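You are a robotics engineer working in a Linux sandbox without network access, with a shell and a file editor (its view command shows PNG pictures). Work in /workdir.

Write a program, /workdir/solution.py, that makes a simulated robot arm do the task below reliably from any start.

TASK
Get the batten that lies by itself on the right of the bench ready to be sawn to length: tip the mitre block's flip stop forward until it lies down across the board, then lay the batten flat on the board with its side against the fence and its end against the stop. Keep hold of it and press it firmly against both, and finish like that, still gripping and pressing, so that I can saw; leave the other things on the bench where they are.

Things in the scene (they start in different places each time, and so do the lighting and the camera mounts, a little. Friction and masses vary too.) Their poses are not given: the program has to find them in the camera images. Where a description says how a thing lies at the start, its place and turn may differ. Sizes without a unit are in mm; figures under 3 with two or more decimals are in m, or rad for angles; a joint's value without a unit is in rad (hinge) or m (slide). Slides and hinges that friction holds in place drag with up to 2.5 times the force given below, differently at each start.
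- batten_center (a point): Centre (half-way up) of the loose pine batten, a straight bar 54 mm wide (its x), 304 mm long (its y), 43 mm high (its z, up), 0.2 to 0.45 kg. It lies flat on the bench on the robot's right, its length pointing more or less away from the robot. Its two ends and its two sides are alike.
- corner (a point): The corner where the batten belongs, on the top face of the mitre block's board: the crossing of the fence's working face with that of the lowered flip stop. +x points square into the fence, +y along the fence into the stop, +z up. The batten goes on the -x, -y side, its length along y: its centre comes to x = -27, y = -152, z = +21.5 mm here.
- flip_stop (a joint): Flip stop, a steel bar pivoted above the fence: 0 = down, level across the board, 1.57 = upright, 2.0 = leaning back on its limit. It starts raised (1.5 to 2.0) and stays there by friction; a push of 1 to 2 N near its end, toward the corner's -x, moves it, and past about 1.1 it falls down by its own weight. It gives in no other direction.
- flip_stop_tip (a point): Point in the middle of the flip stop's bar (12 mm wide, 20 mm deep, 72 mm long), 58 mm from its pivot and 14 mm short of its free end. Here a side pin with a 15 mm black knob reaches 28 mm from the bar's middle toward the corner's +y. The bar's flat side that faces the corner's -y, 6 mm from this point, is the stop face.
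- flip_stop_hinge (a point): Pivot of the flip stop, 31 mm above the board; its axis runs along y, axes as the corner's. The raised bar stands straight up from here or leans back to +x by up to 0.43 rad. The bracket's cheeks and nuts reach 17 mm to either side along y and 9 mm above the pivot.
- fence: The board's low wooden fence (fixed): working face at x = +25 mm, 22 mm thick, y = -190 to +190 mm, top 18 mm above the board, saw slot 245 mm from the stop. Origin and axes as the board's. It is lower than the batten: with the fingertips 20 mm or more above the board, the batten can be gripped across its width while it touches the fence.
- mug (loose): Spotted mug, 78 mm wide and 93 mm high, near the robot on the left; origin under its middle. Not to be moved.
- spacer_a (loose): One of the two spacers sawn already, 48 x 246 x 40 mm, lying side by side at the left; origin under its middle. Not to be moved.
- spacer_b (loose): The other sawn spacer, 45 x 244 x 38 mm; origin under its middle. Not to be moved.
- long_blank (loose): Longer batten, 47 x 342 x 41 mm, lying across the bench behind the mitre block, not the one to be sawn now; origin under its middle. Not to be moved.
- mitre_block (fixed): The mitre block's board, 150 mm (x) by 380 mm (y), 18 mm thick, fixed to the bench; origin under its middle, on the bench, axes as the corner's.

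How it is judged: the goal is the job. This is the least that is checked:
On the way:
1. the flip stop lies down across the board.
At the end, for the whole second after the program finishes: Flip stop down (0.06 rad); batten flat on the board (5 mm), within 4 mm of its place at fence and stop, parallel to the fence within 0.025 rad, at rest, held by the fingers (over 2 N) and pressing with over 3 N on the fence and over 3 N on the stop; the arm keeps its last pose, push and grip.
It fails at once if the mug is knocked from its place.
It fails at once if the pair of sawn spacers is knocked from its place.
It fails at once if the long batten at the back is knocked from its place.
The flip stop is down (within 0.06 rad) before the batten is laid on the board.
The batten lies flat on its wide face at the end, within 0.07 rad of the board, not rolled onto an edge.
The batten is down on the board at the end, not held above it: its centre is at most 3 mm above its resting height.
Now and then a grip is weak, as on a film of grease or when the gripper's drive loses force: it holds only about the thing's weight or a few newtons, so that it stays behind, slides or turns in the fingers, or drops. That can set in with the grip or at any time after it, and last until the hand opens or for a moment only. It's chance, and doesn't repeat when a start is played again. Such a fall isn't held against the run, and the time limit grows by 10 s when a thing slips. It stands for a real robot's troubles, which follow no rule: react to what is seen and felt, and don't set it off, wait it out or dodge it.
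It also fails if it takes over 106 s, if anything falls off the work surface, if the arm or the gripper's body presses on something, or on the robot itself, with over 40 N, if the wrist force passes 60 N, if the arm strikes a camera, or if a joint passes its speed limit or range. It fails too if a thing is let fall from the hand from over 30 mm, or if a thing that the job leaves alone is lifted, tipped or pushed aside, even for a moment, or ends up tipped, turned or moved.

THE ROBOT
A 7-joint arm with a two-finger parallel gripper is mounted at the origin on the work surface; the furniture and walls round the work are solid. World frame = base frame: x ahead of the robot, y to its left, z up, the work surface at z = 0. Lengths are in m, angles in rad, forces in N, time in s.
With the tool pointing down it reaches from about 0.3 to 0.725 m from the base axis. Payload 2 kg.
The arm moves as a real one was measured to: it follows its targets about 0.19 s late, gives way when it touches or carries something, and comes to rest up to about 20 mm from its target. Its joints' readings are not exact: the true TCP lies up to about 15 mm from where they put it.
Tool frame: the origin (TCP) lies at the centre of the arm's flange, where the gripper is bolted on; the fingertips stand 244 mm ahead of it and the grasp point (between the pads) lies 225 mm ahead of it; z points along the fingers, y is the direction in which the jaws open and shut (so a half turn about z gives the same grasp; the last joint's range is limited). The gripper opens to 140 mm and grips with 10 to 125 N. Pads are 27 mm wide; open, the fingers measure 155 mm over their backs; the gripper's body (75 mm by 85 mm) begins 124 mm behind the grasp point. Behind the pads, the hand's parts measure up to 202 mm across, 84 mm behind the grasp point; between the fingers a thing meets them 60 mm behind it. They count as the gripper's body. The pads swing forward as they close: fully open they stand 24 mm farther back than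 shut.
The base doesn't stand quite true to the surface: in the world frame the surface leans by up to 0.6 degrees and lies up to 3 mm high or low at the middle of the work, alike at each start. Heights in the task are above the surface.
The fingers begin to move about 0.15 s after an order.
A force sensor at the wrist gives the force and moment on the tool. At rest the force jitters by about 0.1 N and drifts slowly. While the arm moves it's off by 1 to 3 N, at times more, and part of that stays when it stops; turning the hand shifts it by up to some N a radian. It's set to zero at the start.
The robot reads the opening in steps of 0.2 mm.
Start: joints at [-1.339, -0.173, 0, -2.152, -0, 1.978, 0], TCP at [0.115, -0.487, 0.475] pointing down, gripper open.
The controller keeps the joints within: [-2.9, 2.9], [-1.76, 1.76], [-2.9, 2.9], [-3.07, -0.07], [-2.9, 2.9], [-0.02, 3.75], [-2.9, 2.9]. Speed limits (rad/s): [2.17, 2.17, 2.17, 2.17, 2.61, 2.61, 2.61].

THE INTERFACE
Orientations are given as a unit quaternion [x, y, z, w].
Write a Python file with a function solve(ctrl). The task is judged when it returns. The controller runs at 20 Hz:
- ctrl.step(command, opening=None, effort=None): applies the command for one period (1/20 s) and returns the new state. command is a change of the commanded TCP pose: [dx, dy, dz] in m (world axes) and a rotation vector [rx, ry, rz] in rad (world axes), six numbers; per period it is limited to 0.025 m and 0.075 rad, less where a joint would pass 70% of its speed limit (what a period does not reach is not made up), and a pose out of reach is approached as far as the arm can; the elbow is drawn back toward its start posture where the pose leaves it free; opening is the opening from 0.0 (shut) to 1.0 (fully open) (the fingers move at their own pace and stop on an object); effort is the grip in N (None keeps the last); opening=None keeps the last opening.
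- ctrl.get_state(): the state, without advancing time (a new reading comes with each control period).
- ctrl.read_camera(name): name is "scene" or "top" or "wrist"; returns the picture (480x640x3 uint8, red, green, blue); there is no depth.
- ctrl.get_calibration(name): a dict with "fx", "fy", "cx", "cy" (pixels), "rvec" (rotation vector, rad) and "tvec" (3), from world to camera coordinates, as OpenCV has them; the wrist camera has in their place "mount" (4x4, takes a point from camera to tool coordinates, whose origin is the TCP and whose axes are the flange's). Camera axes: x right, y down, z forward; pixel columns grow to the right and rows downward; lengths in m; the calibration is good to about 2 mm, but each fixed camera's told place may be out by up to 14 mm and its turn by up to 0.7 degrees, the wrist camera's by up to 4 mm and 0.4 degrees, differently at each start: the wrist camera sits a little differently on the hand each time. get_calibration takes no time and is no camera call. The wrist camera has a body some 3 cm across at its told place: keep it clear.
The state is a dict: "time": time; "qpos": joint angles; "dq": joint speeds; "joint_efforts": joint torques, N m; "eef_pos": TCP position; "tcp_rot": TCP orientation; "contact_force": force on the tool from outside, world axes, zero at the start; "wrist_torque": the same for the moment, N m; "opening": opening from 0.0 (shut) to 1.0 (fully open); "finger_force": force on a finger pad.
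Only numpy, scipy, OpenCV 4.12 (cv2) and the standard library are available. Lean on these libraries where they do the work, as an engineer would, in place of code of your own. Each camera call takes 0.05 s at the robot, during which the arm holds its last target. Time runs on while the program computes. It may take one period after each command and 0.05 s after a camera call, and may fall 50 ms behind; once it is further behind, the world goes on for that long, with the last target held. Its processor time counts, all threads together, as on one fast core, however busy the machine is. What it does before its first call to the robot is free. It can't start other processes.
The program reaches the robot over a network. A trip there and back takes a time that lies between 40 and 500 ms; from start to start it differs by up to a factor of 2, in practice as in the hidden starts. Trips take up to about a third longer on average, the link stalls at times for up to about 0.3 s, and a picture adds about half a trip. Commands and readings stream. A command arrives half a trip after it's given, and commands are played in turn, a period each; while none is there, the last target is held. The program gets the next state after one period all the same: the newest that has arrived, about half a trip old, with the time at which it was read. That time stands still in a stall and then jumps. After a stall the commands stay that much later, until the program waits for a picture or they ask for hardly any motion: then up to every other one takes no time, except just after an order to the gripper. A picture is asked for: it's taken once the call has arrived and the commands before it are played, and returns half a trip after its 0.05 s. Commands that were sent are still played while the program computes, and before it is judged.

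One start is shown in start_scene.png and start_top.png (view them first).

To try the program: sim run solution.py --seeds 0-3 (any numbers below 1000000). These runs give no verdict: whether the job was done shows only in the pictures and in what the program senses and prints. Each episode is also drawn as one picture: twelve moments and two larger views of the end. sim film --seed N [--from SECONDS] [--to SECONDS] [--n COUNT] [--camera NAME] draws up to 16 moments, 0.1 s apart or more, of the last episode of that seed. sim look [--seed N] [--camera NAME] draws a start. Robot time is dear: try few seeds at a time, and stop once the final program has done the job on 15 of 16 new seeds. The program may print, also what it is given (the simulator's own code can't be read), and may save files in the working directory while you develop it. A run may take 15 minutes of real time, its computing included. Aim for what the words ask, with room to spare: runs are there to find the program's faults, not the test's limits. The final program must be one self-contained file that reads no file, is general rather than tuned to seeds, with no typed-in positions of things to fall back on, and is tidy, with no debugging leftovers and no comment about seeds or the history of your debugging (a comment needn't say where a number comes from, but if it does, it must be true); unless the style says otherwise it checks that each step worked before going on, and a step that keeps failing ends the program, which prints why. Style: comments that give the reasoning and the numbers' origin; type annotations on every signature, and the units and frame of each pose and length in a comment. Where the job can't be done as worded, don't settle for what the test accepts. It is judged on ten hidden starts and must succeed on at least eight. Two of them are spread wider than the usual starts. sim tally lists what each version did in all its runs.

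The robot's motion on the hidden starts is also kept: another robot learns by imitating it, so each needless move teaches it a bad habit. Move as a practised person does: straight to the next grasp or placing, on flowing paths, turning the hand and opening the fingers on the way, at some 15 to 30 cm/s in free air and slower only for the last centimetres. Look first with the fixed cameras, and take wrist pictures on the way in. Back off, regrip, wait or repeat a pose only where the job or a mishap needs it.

View /workdir/start_scene.png

View /workdir/start_top.png

```bash
cd /workdir; ls -la; sim --help; sim run --help; sim look --help; sim film --help; nproc; python3 -V
```

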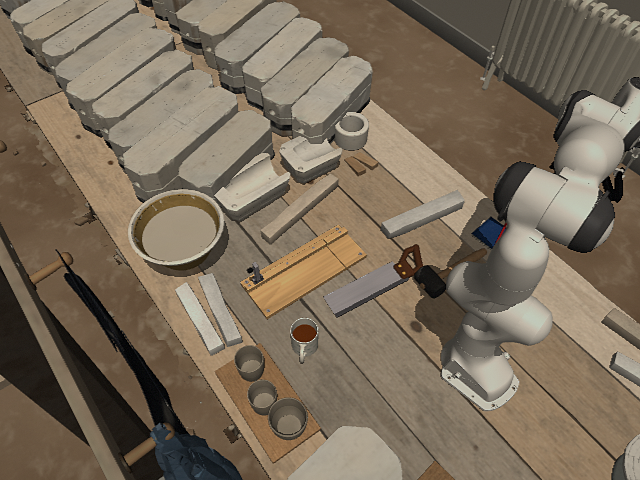

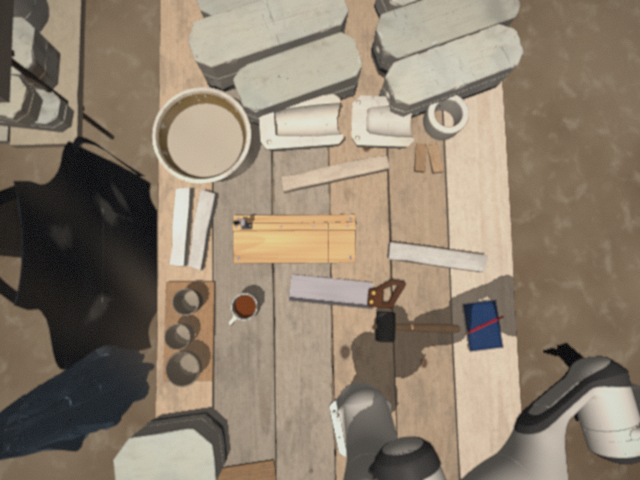

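```text
total 944
drwxr-xr-x  3 agent agent   4096 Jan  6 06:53 .
drwxr-xr-x 23 root  root    4096 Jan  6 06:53 ..
drwxr-xr-x  2 agent agent   4096 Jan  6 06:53 pics
-rw-r--r--  1 agent agent 504315 Jan  1  1970 start_scene.png
-rw-r--r--  1 agent agent 444421 Jan  1  1970 start_top.png
usage: sim [-h] {run,look,film,tally} ...

positional arguments:
  {run,look,film,tally}

options:
  -h, --help            show this help message and exit
usage: sim run [-h] [--seeds SEEDS] [--film] program

positional arguments:
  program

options:
  -h, --help     show this help message and exit
  --seeds SEEDS
  --film
usage: sim look [-h] [--seed SEED] [--camera CAMERA]

options:
  -h, --help       show this help message and exit
  --seed SEED
  --camera CAMERA
usage: sim film [-h] [--seed SEED] [--from START] [--to STOP] [--n N]
                [--camera CAMERA]

options:
  -h, --help       show this help message and exit
  --seed SEED
  --from START
  --to STOP
  --n N
  --camera CAMERA
4
Python 3.13.15
```

```bash
cd /workdir; mkdir -p data dev; cat > dev/cap.py <<'E'
import numpy as np, cv2, pickle, time, os, glob
def solve(ctrl):
    s=ctrl.get_state()
    d={'state':s}
    for n in ['top','scene','wrist']:
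        d[n]=ctrl.read_camera(n); d['c'+n]=ctrl.get_calibration(n)
        print(n,d['c'+n], ctrl.get_state()['time'])
    print(s)
    k=len(glob.glob('/workdir/data/s*.pkl'))
    pickle.dump(d,open('/workdir/data/s%d_%d.pkl'%(k,os.getpid()),'wb'))
E
sim run dev/cap.py --seeds 0-1; ls data pics; sim look --seed 2 --camera top; sim tally
```

```text
seed 0: ran (2.59 s)
  peaks (forces smoothed over 0.04 s; joint_speed as a share of its limit): {'wrist_N': 0.09, 'joint_speed': 0.0}
  printed:
    top {'fx': 450.76212706356733, 'fy': 450.76212706356733, 'cx': 318.28880837813216, 'cy': 246.06322637462674, 'rvec': array([ 2.16772171, -2.17469929,  0.09845935]), 'tvec': array([0.14023693, 0.50560189, 1.35676909])} 0.2667
    scene {'fx': 548.7090139690589, 'fy': 548.7090139690589, 'cx': 320.7085454551122, 'cy': 250.51591136359673, 'rvec': array([ 1.13183745, -2.54758207,  0.75668593]), 'tvec': array([0.38535036, 0.2627585 , 1.57377686])} 0.7333
    wrist {'fx': 534.1027618495426, 'fy': 534.1027618495426, 'cx': 330.587961462286, 'cy': 237.95630677902432, 'mount': array([[ 1.70418200e-04,  9.75745151e-01,  2.18909503e-01,
            -7.36146877e-02],
           [-9.99999944e-01,  1.03233463e-04,  3.18344516e-04,
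            -1.16883624e-02],
           [ 2.88024332e-04, -2.18909545e-01,  9.75745114e-01,
             1.99797923e-02],
           [ 0.00000000e+00,  0.00000000e+00,  0.00000000e+00,
             1.00000000e+00]])} 1.175
    {'time': 0.0, 'qpos': array([-1.33900771e+00, -1.70601973e-01,  1.47059800e-05, -2.15259899e+00,
           -1.11027998e-07,  1.97839846e+00,  1.44465107e-05]), 'dq': array([-0.00365839, -0.00159105, -0.00295214, -0.0003747 ,  0.00176782,
            0.00540693,  0.00075474]), 'joint_efforts': array([  0.04015841, -26.08013729,  -0.11031498,  24.22739993,
             0.65217832,   2.64471488,  -0.0274715 ]), 'eef_pos': array([ 0.11492052, -0.48685472,  0.47327126]), 'tcp_rot': array([ 0.78412842, -0.62059599, -0.00141169, -0.00111559]), 'contact_force': array([0., 0., 0.]), 'wrist_torque': array([-0.00152784, -0.00098826, -0.00229811]), 'finger_force': 0.0, 'opening': 0.9999428571428571}
seed 1: ran (2.34 s)
  peaks (forces smoothed over 0.04 s; joint_speed as a share of its limit): {'wrist_N': 0.09, 'joint_speed': 0.0}
  printed:
    top {'fx': 450.76212706356733, 'fy': 450.76212706356733, 'cx': 318.28880837813216, 'cy': 246.06322637462674, 'rvec': array([ 2.16233494, -2.20419251,  0.07211754]), 'tvec': array([0.14001001, 0.45997981, 1.35839222])} 0.25
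    scene {'fx': 548.7090139690589, 'fy': 548.7090139690589, 'cx': 320.7085454551122, 'cy': 250.51591136359673, 'rvec': array([ 1.19675341, -2.50377788,  0.76419228]), 'tvec': array([0.43388838, 0.29739962, 1.55669304])} 0.575
    wrist {'fx': 534.1027618495426, 'fy': 534.1027618495426, 'cx': 330.587961462286, 'cy': 237.95630677902432, 'mount': array([[ 1.70418200e-04,  9.75745151e-01,  2.18909503e-01,
            -7.36147557e-02],
           [-9.99999944e-01,  1.03233463e-04,  3.18344516e-04,
            -1.16885004e-02],
           [ 2.88024332e-04, -2.18909545e-01,  9.75745114e-01,
             1.99825606e-02],
           [ 0.00000000e+00,  0.00000000e+00,  0.00000000e+00,
             1.00000000e+00]])} 0.95
    {'time': 0.0, 'qpos': array([-1.33899842e+00, -1.70593451e-01,  1.73747496e-06, -2.15260824e+00,
            2.51587045e-06,  1.97842306e+00, -3.93395835e-06]), 'dq': array([-0.00313116, -0.00025209,  0.00392655,  0.00274435,  0.0022204 ,
            0.00267021,  0.00178767]), 'joint_efforts': array([  0.04307147, -26.05846134,  -0.09989456,  24.25320273,
             0.67148698,   2.65303996,  -0.02781089]), 'eef_pos': array([ 0.11491918, -0.48685722,  0.47326478]), 'tcp_rot': array([ 0.78413273, -0.62059056, -0.00140757, -0.00111529]), 'contact_force': array([0., 0., 0.]), 'wrist_torque': array([ 0.0022678 , -0.00518863,  0.00153511]), 'finger_force': 0.0, 'opening': 0.9999428571428571}
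2 run
data:
s0_871.pkl
s1_872.pkl

pics:
picture: /workdir/pics/look_1.png
version 1, dev/cap.py: 2 runs, on seeds 0-1; peak wrist force 0 N, highest fall 0 mm, largest shift of a thing to be left alone 0 mm
The program as it stands hasn't run.
```

```bash
cd /workdir; sim run dev/cap.py --seeds 2-11 | grep seed; ls data pics; cat > dev/dump.py <<'E'
import pickle,glob,cv2,numpy as np
fs=sorted(glob.glob('data/s*.pkl'),key=lambda f:int(f.split('/s')[1].split('_')[0]))
D=[pickle.load(open(f,'rb')) for f in fs]
for n in ['top','scene','wrist']:
    ims=[d[n][:,:,::-1] for d in D]
    if n=='top': ims=[i[100:400,120:560] for i in ims]
    if n=='scene': ims=[i[130:430,120:560] for i in ims]
    if n=='wrist': ims=[cv2.resize(i,(400,300)) for i in ims]
    cv2.imwrite(f'pics/all_{n}.png',np.vstack([np.hstack(ims[i*3:i*3+3]) for i in range(4)]))
E
python3 dev/dump.py
```

View /workdir/pics/all_top.png

View /workdir/pics/all_scene.png

View /workdir/pics/all_wrist.png

```text
seed 2: ran (2.46 s)
seed 3: ran (2.18 s)
seed 4: ran (2.05 s)
seed 5: ran (2.07 s)
seed 6: ran (2.35 s)
seed 7: ran (2.45 s)
seed 8: ran (2.63 s)
seed 9: ran (2.28 s)
seed 10: ran (2.56 s)
seed 11: ran (2.26 s)
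data:
s0_871.pkl
s10_988.pkl
s11_991.pkl
s1_872.pkl
s2_923.pkl
s3_927.pkl
s4_926.pkl
s5_928.pkl
s6_956.pkl
s7_959.pkl
s8_970.pkl
s9_962.pkl

pics:
look_1.png
```

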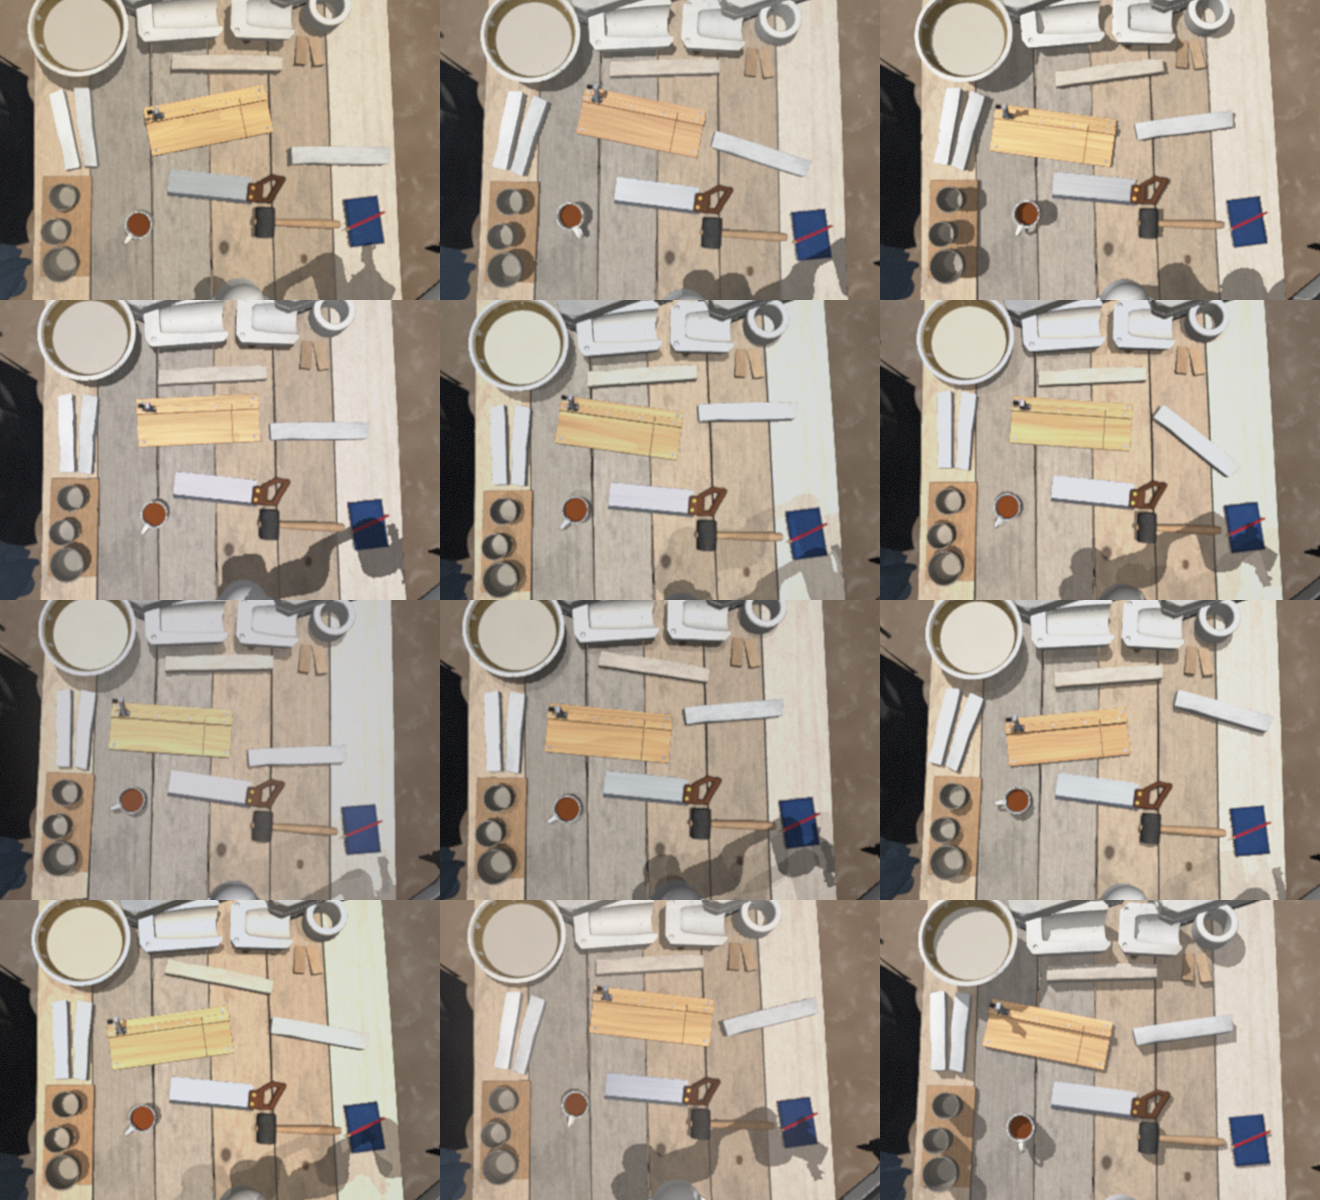

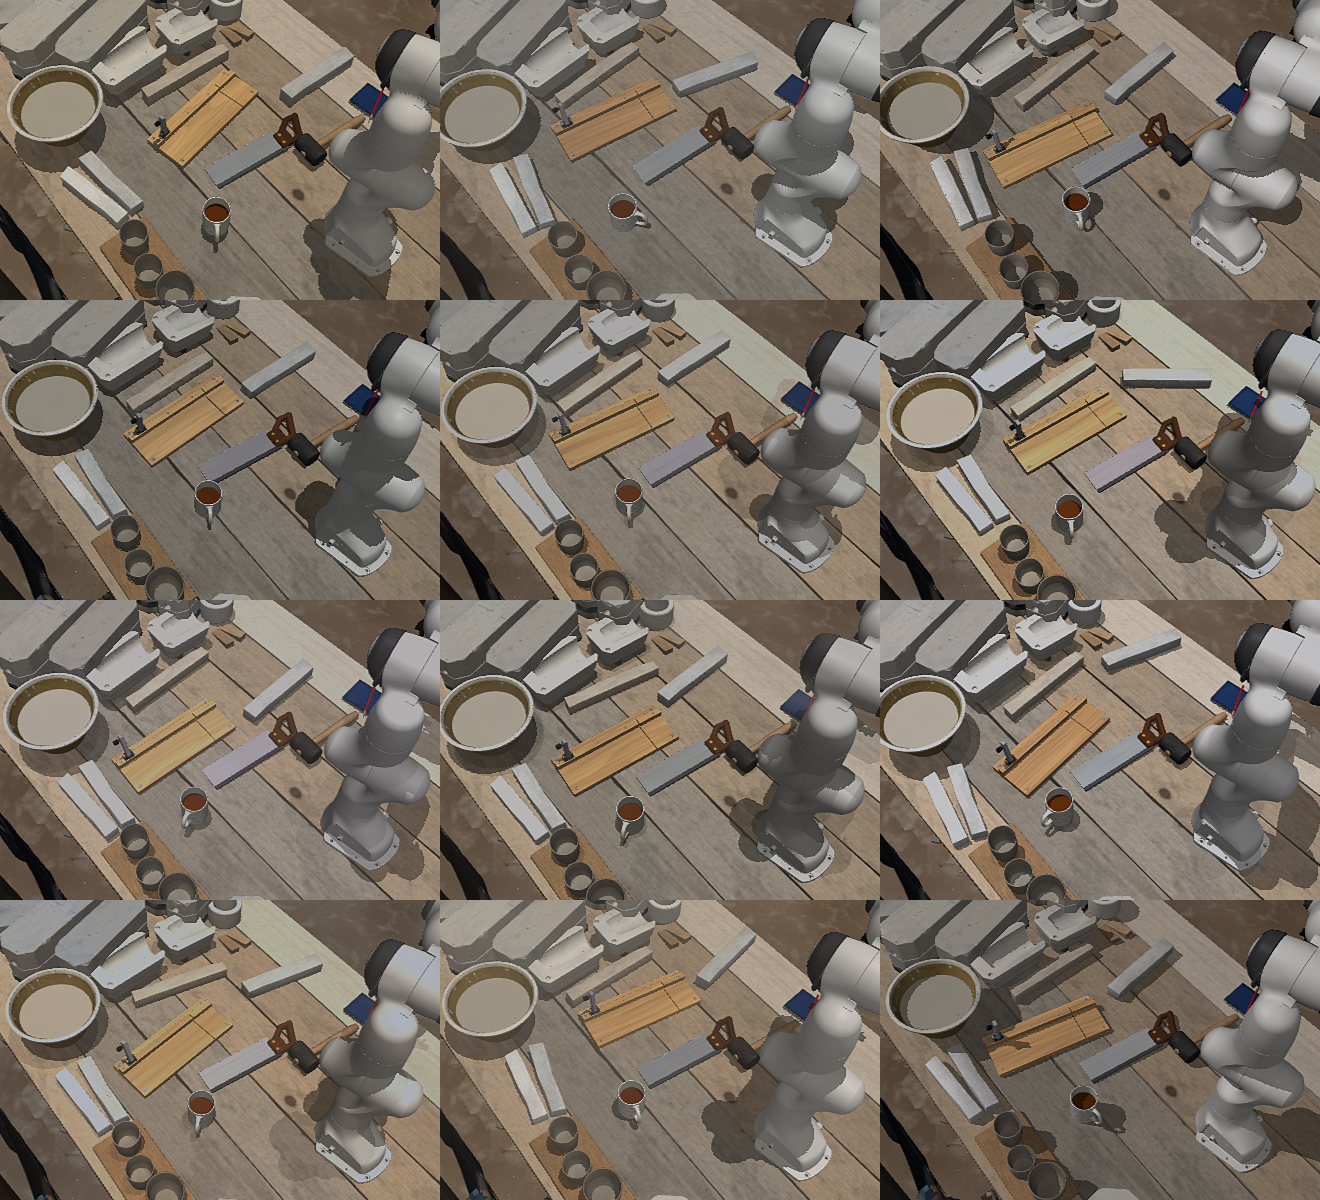

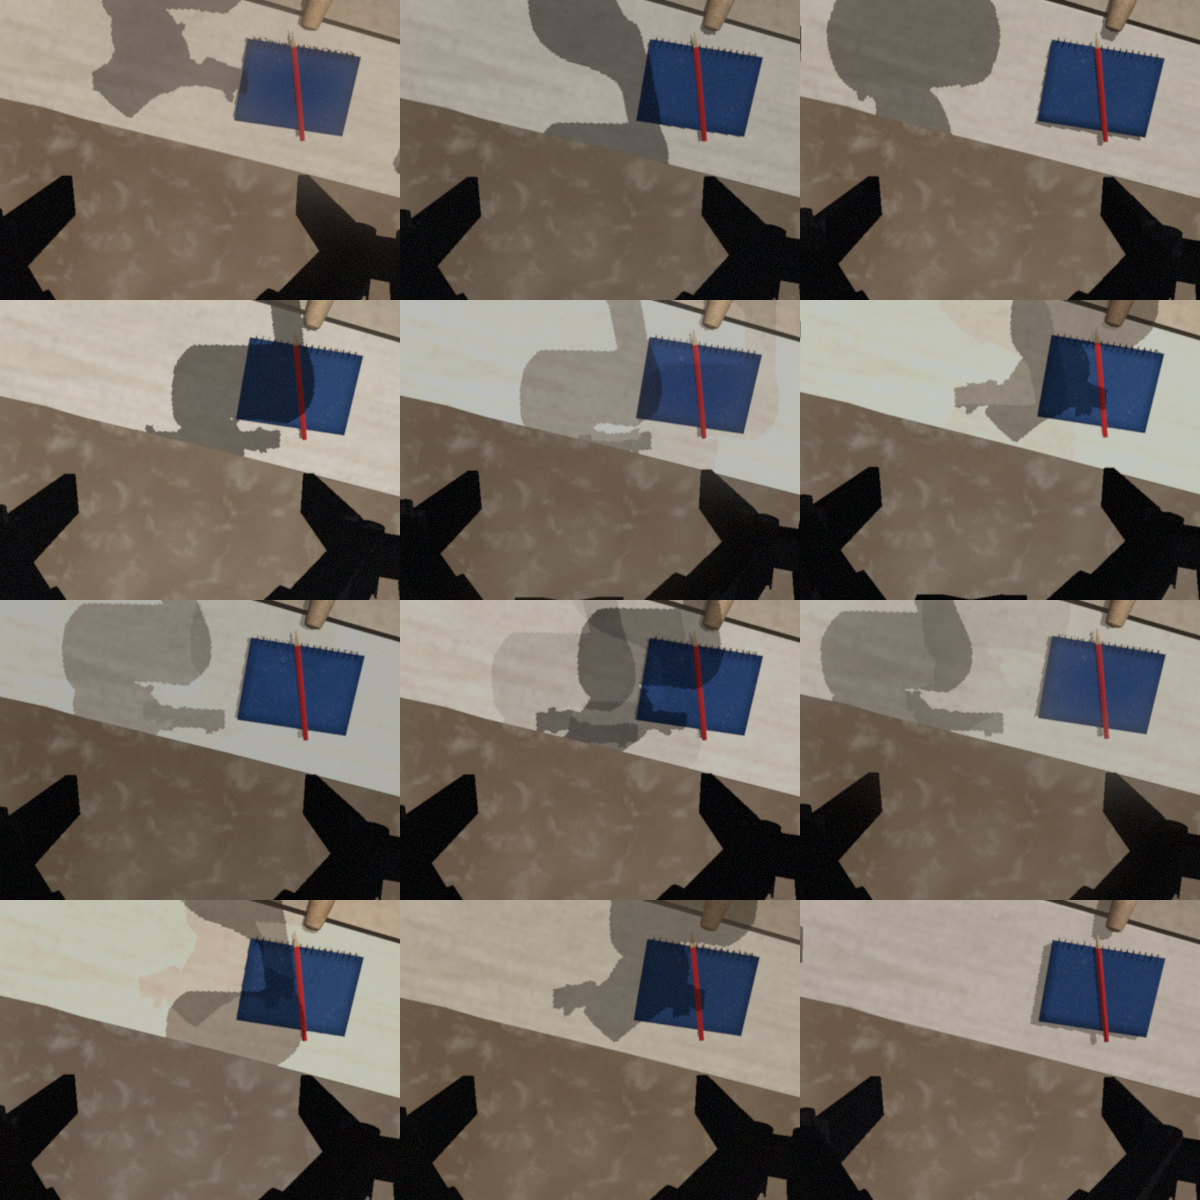

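```bash
cd /workdir; cat > dev/common.py <<'E'
import pickle,glob,cv2,numpy as np
from scipy.spatial.transform import Rotation as R
fs=sorted(glob.glob('/workdir/data/s*.pkl'),key=lambda f:int(f.split('/s')[-1].split('_')[0]))
D=[pickle.load(open(f,'rb')) for f in fs]
def P(c):
    K=np.array([[c['fx'],0,c['cx']],[0,c['fy'],c['cy']],[0,0,1]])
    return K@np.c_[R.from_rotvec(c['rvec']).as_matrix(),c['tvec']]
def rect(img,c,z,res=0.002,x0=0.2,x1=0.85,y0=-0.6,y1=0.6):
    A=np.array([[0,-res,x1],[-res,0,y1],[0,0,z],[0,0,1]])
    return cv2.warpPerspective(img,P(c)@A,(int((y1-y0)/res),int((x1-x0)/res)),flags=cv2.INTER_LINEAR|cv2.WARP_INVERSE_MAP)
E
python3 - <<'E'
import sys; sys.path.insert(0,'dev')
from common import *
rows=[np.hstack([rect(D[i][n],D[i]['c'+n],0.043) for n in ('top','scene')]) for i in (0,4,5,6)]
cv2.imwrite('pics/a.png',np.vstack(rows)[:,:,::-1])
for n in('top','scene'):
    c=D[0]['c'+n]; print(-R.from_rotvec(c['rvec']).inv().apply(c['tvec']))
E
```

View /workdir/pics/a.png

```text
[0.36566767 0.12595592 1.38810515]
[-0.22766926  0.72149381  1.4586337 ]
```

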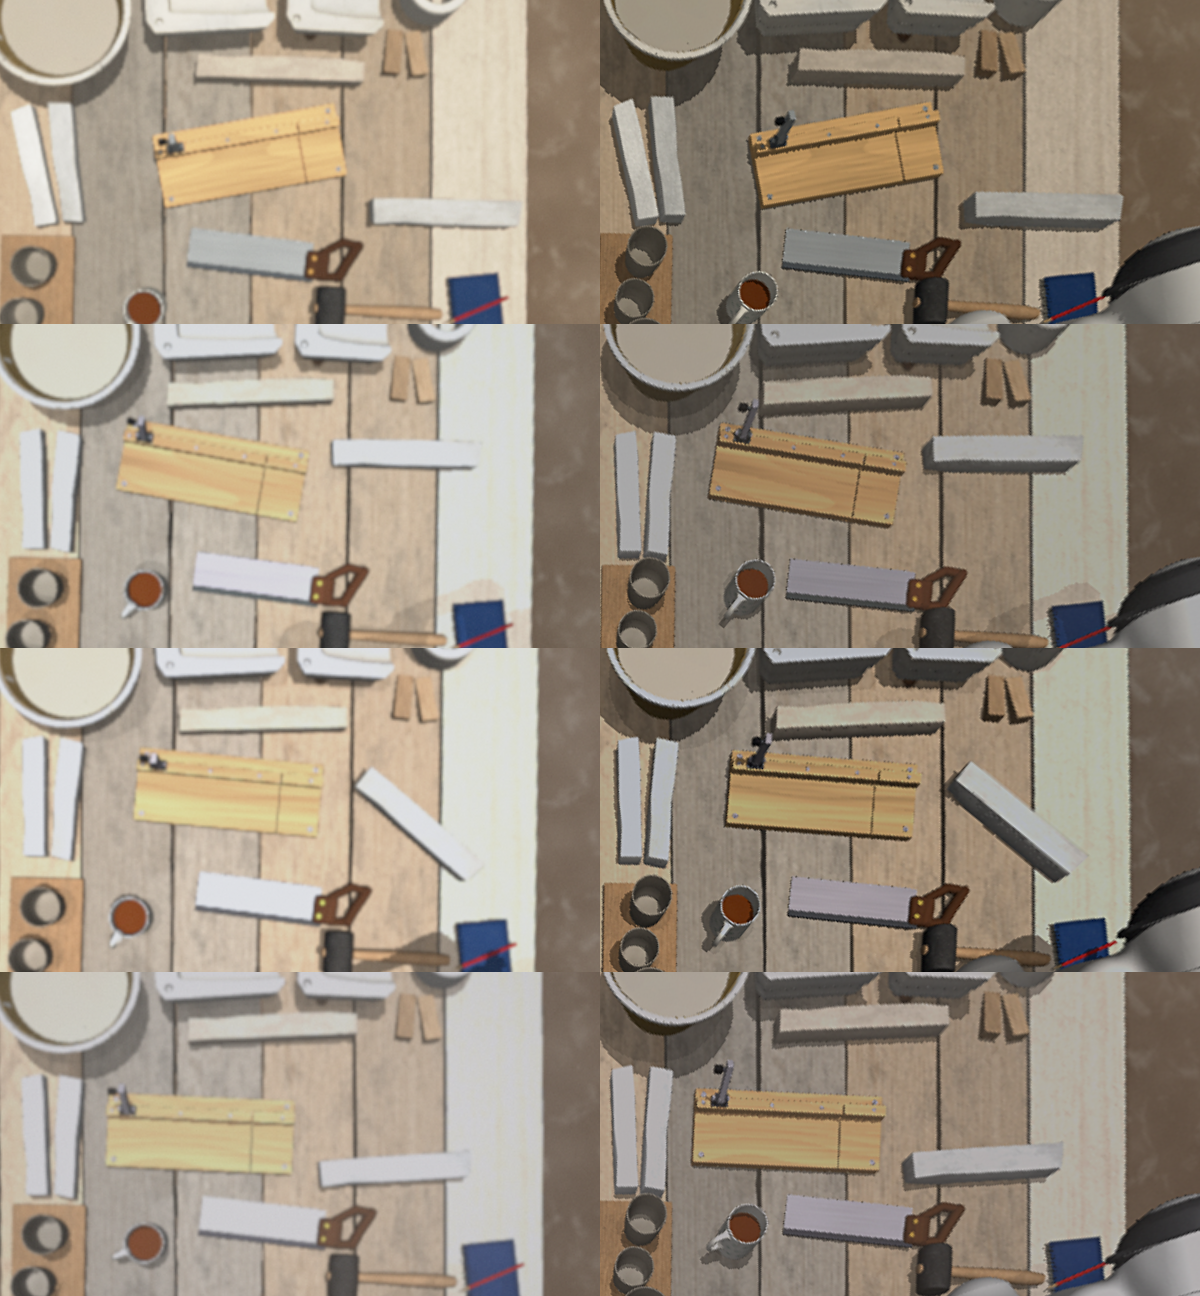

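```bash
cd /workdir; python3 - <<'E'
import sys; sys.path.insert(0,'dev')
from common import *
def ch(im):
    f=im.astype(np.float32)+4
    return np.log((f[...,0]+f[...,1])/2/f[...,2])
rows=[np.hstack([ch(rect(D[i+k][n],D[i+k]['c'+n],0.043,0.0035)) for k in (0,6) for n in ('top','scene')]) for i in range(6)]
a=np.vstack(rows)
cv2.imwrite('pics/a.png',cv2.applyColorMap(np.clip((a+0.1)*255/0.9,0,255).astype(np.uint8),cv2.COLORMAP_TURBO))
E
```

View /workdir/pics/a.png

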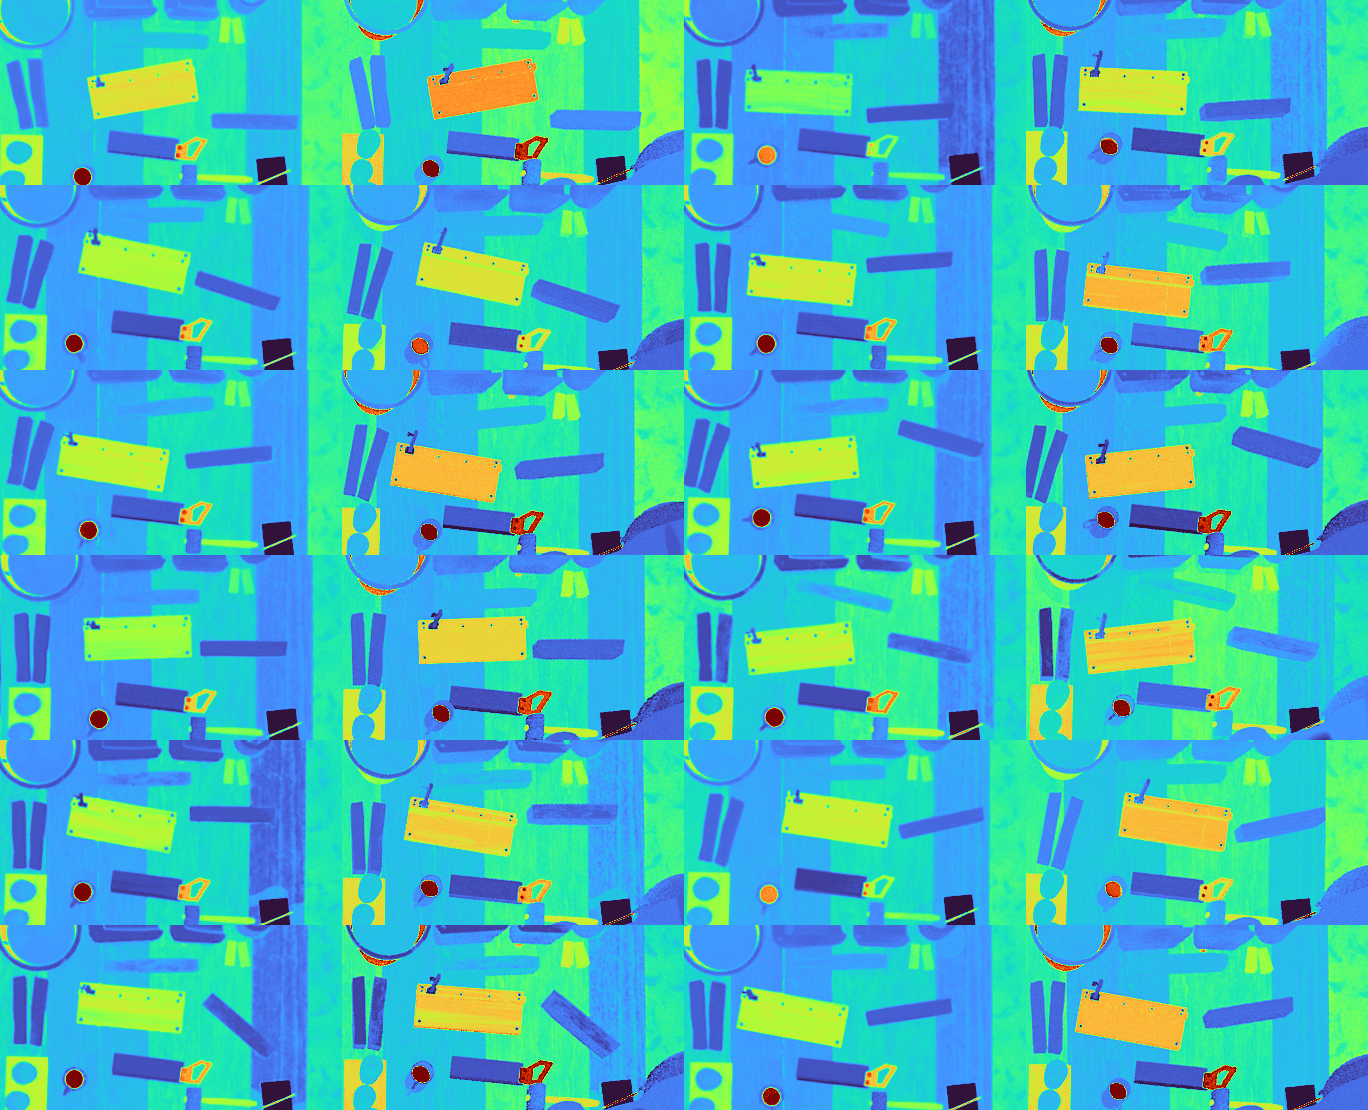

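```bash
cd /workdir; cat > dev/vis.py <<'E'
from __future__ import annotations
import itertools
import cv2, numpy as np
from scipy.spatial.transform import Rotation as Rot
from scipy.optimize import least_squares
from scipy.ndimage import gaussian_filter1d
cv2.setNumThreads(1)
BOARD=np.array([.150,.380,.018]); BATTEN=np.array([.054,.304,.043])
def frame(p,yaw=0.):
    T=np.eye(4); T[:3,:3]=Rot.from_euler('z',yaw).as_matrix(); T[:3,3]=p; return T
def apply(T,p): return np.asarray(p)@T[:3,:3].T+T[:3,3]
def yaw_of(T): return float(np.arctan2(-T[0,1],T[1,1]))
class View:
    def __init__(s,img,cal,tool=None):
        s.img=img
        if tool is None:
            T=np.eye(4); T[:3,:3]=Rot.from_rotvec(cal['rvec']).as_matrix(); T[:3,3]=cal['tvec']
        else: T=np.linalg.inv(tool@cal['mount'])
        s.P=np.array([[cal['fx'],0,cal['cx']],[0,cal['fy'],cal['cy']],[0,0,1]])@T[:3]
        s.eye=np.linalg.inv(T)[:3,3]
        f=cv2.GaussianBlur(img.astype(np.float32),(0,0),0.8)+4
        s.yellow=np.log((f[...,0]+f[...,1])/(2*f[...,2]))
        s.grey=(f[...,0]+f[...,1]+f[...,2])/3-4
    def project(s,p):
        h=p@s.P[:,:3].T+s.P[:,3]; return h[...,:2]/h[...,2:]
def search(view,size,sign,yaws,allowed):
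    res=.005; n=280; mid=np.array([.5,0,size[2]])
    w,l=(int(round(v/res))|1 for v in size[:2]); best=(-9,None)
    for yaw in yaws:
        T=frame(mid,yaw)
        A=T@np.array([[res,0,-res*n/2],[0,res,-res*n/2],[0,0,0],[0,0,1]])
        m=sign*cv2.warpPerspective(view.yellow,view.P@A,(n,n),flags=cv2.INTER_LINEAR|cv2.WARP_INVERSE_MAP,borderMode=cv2.BORDER_REPLICATE)
        side=cv2.blur(m,(3,l)); end=cv2.blur(m,(w,3))
        sc=[np.roll(a,k*(h-2),ax)-np.roll(a,k*(h+3),ax) for a,h,ax in((side,w//2,1),(end,l//2,0)) for k in(-1,1)]
        score=2*np.minimum(sc[0],sc[1])+(sc[0]+sc[1])/2+(sc[2]+sc[3])/2
        u=np.arange(n,dtype=np.float32)
        x=A[0,0]*u+A[0,1]*u[:,None]+A[0,2]; y=A[1,0]*u+A[1,1]*u[:,None]+A[1,2]
        score[~allowed(x,y)]=-9
        i=np.unravel_index(score.argmax(),score.shape)
        if score[i]>best[0]: best=(score[i],frame([x[i],y[i],size[2]/2],yaw))
    return best
def draw(view,T,size,im,col=(255,0,0),k=1):
    c=np.array(list(itertools.product((-.5,.5),repeat=3)))
    uv=(view.project(apply(T,c*size))+.5)*k-.5
    for i in range(8):
        for j in range(i):
            if abs(c[i]-c[j]).sum()==1: cv2.line(im,tuple((uv[i]*16).astype(int)),tuple((uv[j]*16).astype(int)),col,1,cv2.LINE_AA,4)
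E
python3 - <<'E'
import sys,time; sys.path.insert(0,'dev')
from common import D
from vis import *
for d in D:
    o=''
    for n in('top','scene'):
        t=time.time();v=View(d[n],d['c'+n])
        s,T=search(v,BOARD,1,np.arange(-.6,.61,.06),lambda x,y:np.hypot(x,y)<.8)
        s2,T2=search(v,BATTEN,-1,np.arange(-1.56,1.57,.06),lambda x,y:(np.hypot(x,y)<.8)&(y<0)&(x>.2))
        o+='| %.2f %s %.2f  %.2f %s %.2f t%.2f'%(s,T[:2,3].round(3),yaw_of(T),s2,T2[:2,3].round(3),yaw_of(T2),time.time()-t)
    print(o)
E
```

```text
| 0.89 [0.543 0.099] 0.18  0.92 [ 0.303 -0.443] 0.36 t0.15| 1.18 [0.554 0.096] 0.18  1.30 [ 0.304 -0.432] 0.36 t0.19
| 0.79 [0.58  0.133] -0.18  0.90 [ 0.317 -0.464] 0.36 t0.17| 0.91 [0.554 0.136] -0.24  1.00 [ 0.286 -0.433] 0.48 t0.15
| 0.91 [0.533 0.208] -0.18  0.95 [ 0.319 -0.464] 0.30 t0.14| 1.23 [0.506 0.228] -0.18  1.41 [ 0.296 -0.41 ] 0.48 t0.15
| 0.77 [0.565 0.12 ] -0.00  0.95 [ 0.309 -0.483] 0.30 t0.17| 1.04 [0.57  0.135] -0.00  1.36 [ 0.315 -0.444] 0.42 t0.16
| 0.72 [0.558 0.178] -0.18  0.94 [ 0.296 -0.456] 0.30 t0.17| 0.95 [0.563 0.177] -0.18  0.97 [ 0.296 -0.451] 0.36 t0.17
| 0.67 [0.568 0.143] -0.12  0.94 [ 0.303 -0.464] 0.30 t0.15| 0.94 [0.568 0.148] -0.12  1.34 [ 0.313 -0.455] 0.36 t0.15
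| 0.68 [0.532 0.203] -0.06  0.62 [ 0.232 -0.486] 0.30 t0.15| 0.97 [0.548 0.218] -0.06  0.94 [ 0.319 -0.442] 0.36 t0.13
| 1.03 [0.523 0.194] -0.12  0.94 [ 0.321 -0.463] 0.36 t0.13| 1.19 [0.494 0.202] -0.12  0.62 [ 0.25  -0.235] -0.06 t0.12
| 0.90 [0.529 0.18 ] 0.12  0.95 [ 0.318 -0.459] 0.30 t0.14| 1.21 [0.512 0.193] 0.12  1.34 [ 0.293 -0.43 ] 0.36 t0.14
| 0.64 [0.526 0.2  ] 0.12  0.95 [ 0.298 -0.477] 0.24 t0.13| 0.88 [0.547 0.197] 0.12  0.85 [ 0.329 -0.461] 0.48 t0.13
| 0.77 [0.578 0.066] -0.12  0.80 [ 0.307 -0.458] 0.30 t0.13| 0.95 [0.578 0.067] -0.18  1.01 [ 0.308 -0.433] 0.48 t0.13
| 0.92 [0.53  0.223] -0.18  0.96 [ 0.294 -0.467] 0.30 t0.13| 1.25 [0.535 0.222] -0.18  1.40 [ 0.299 -0.448] 0.48 t0.13
```

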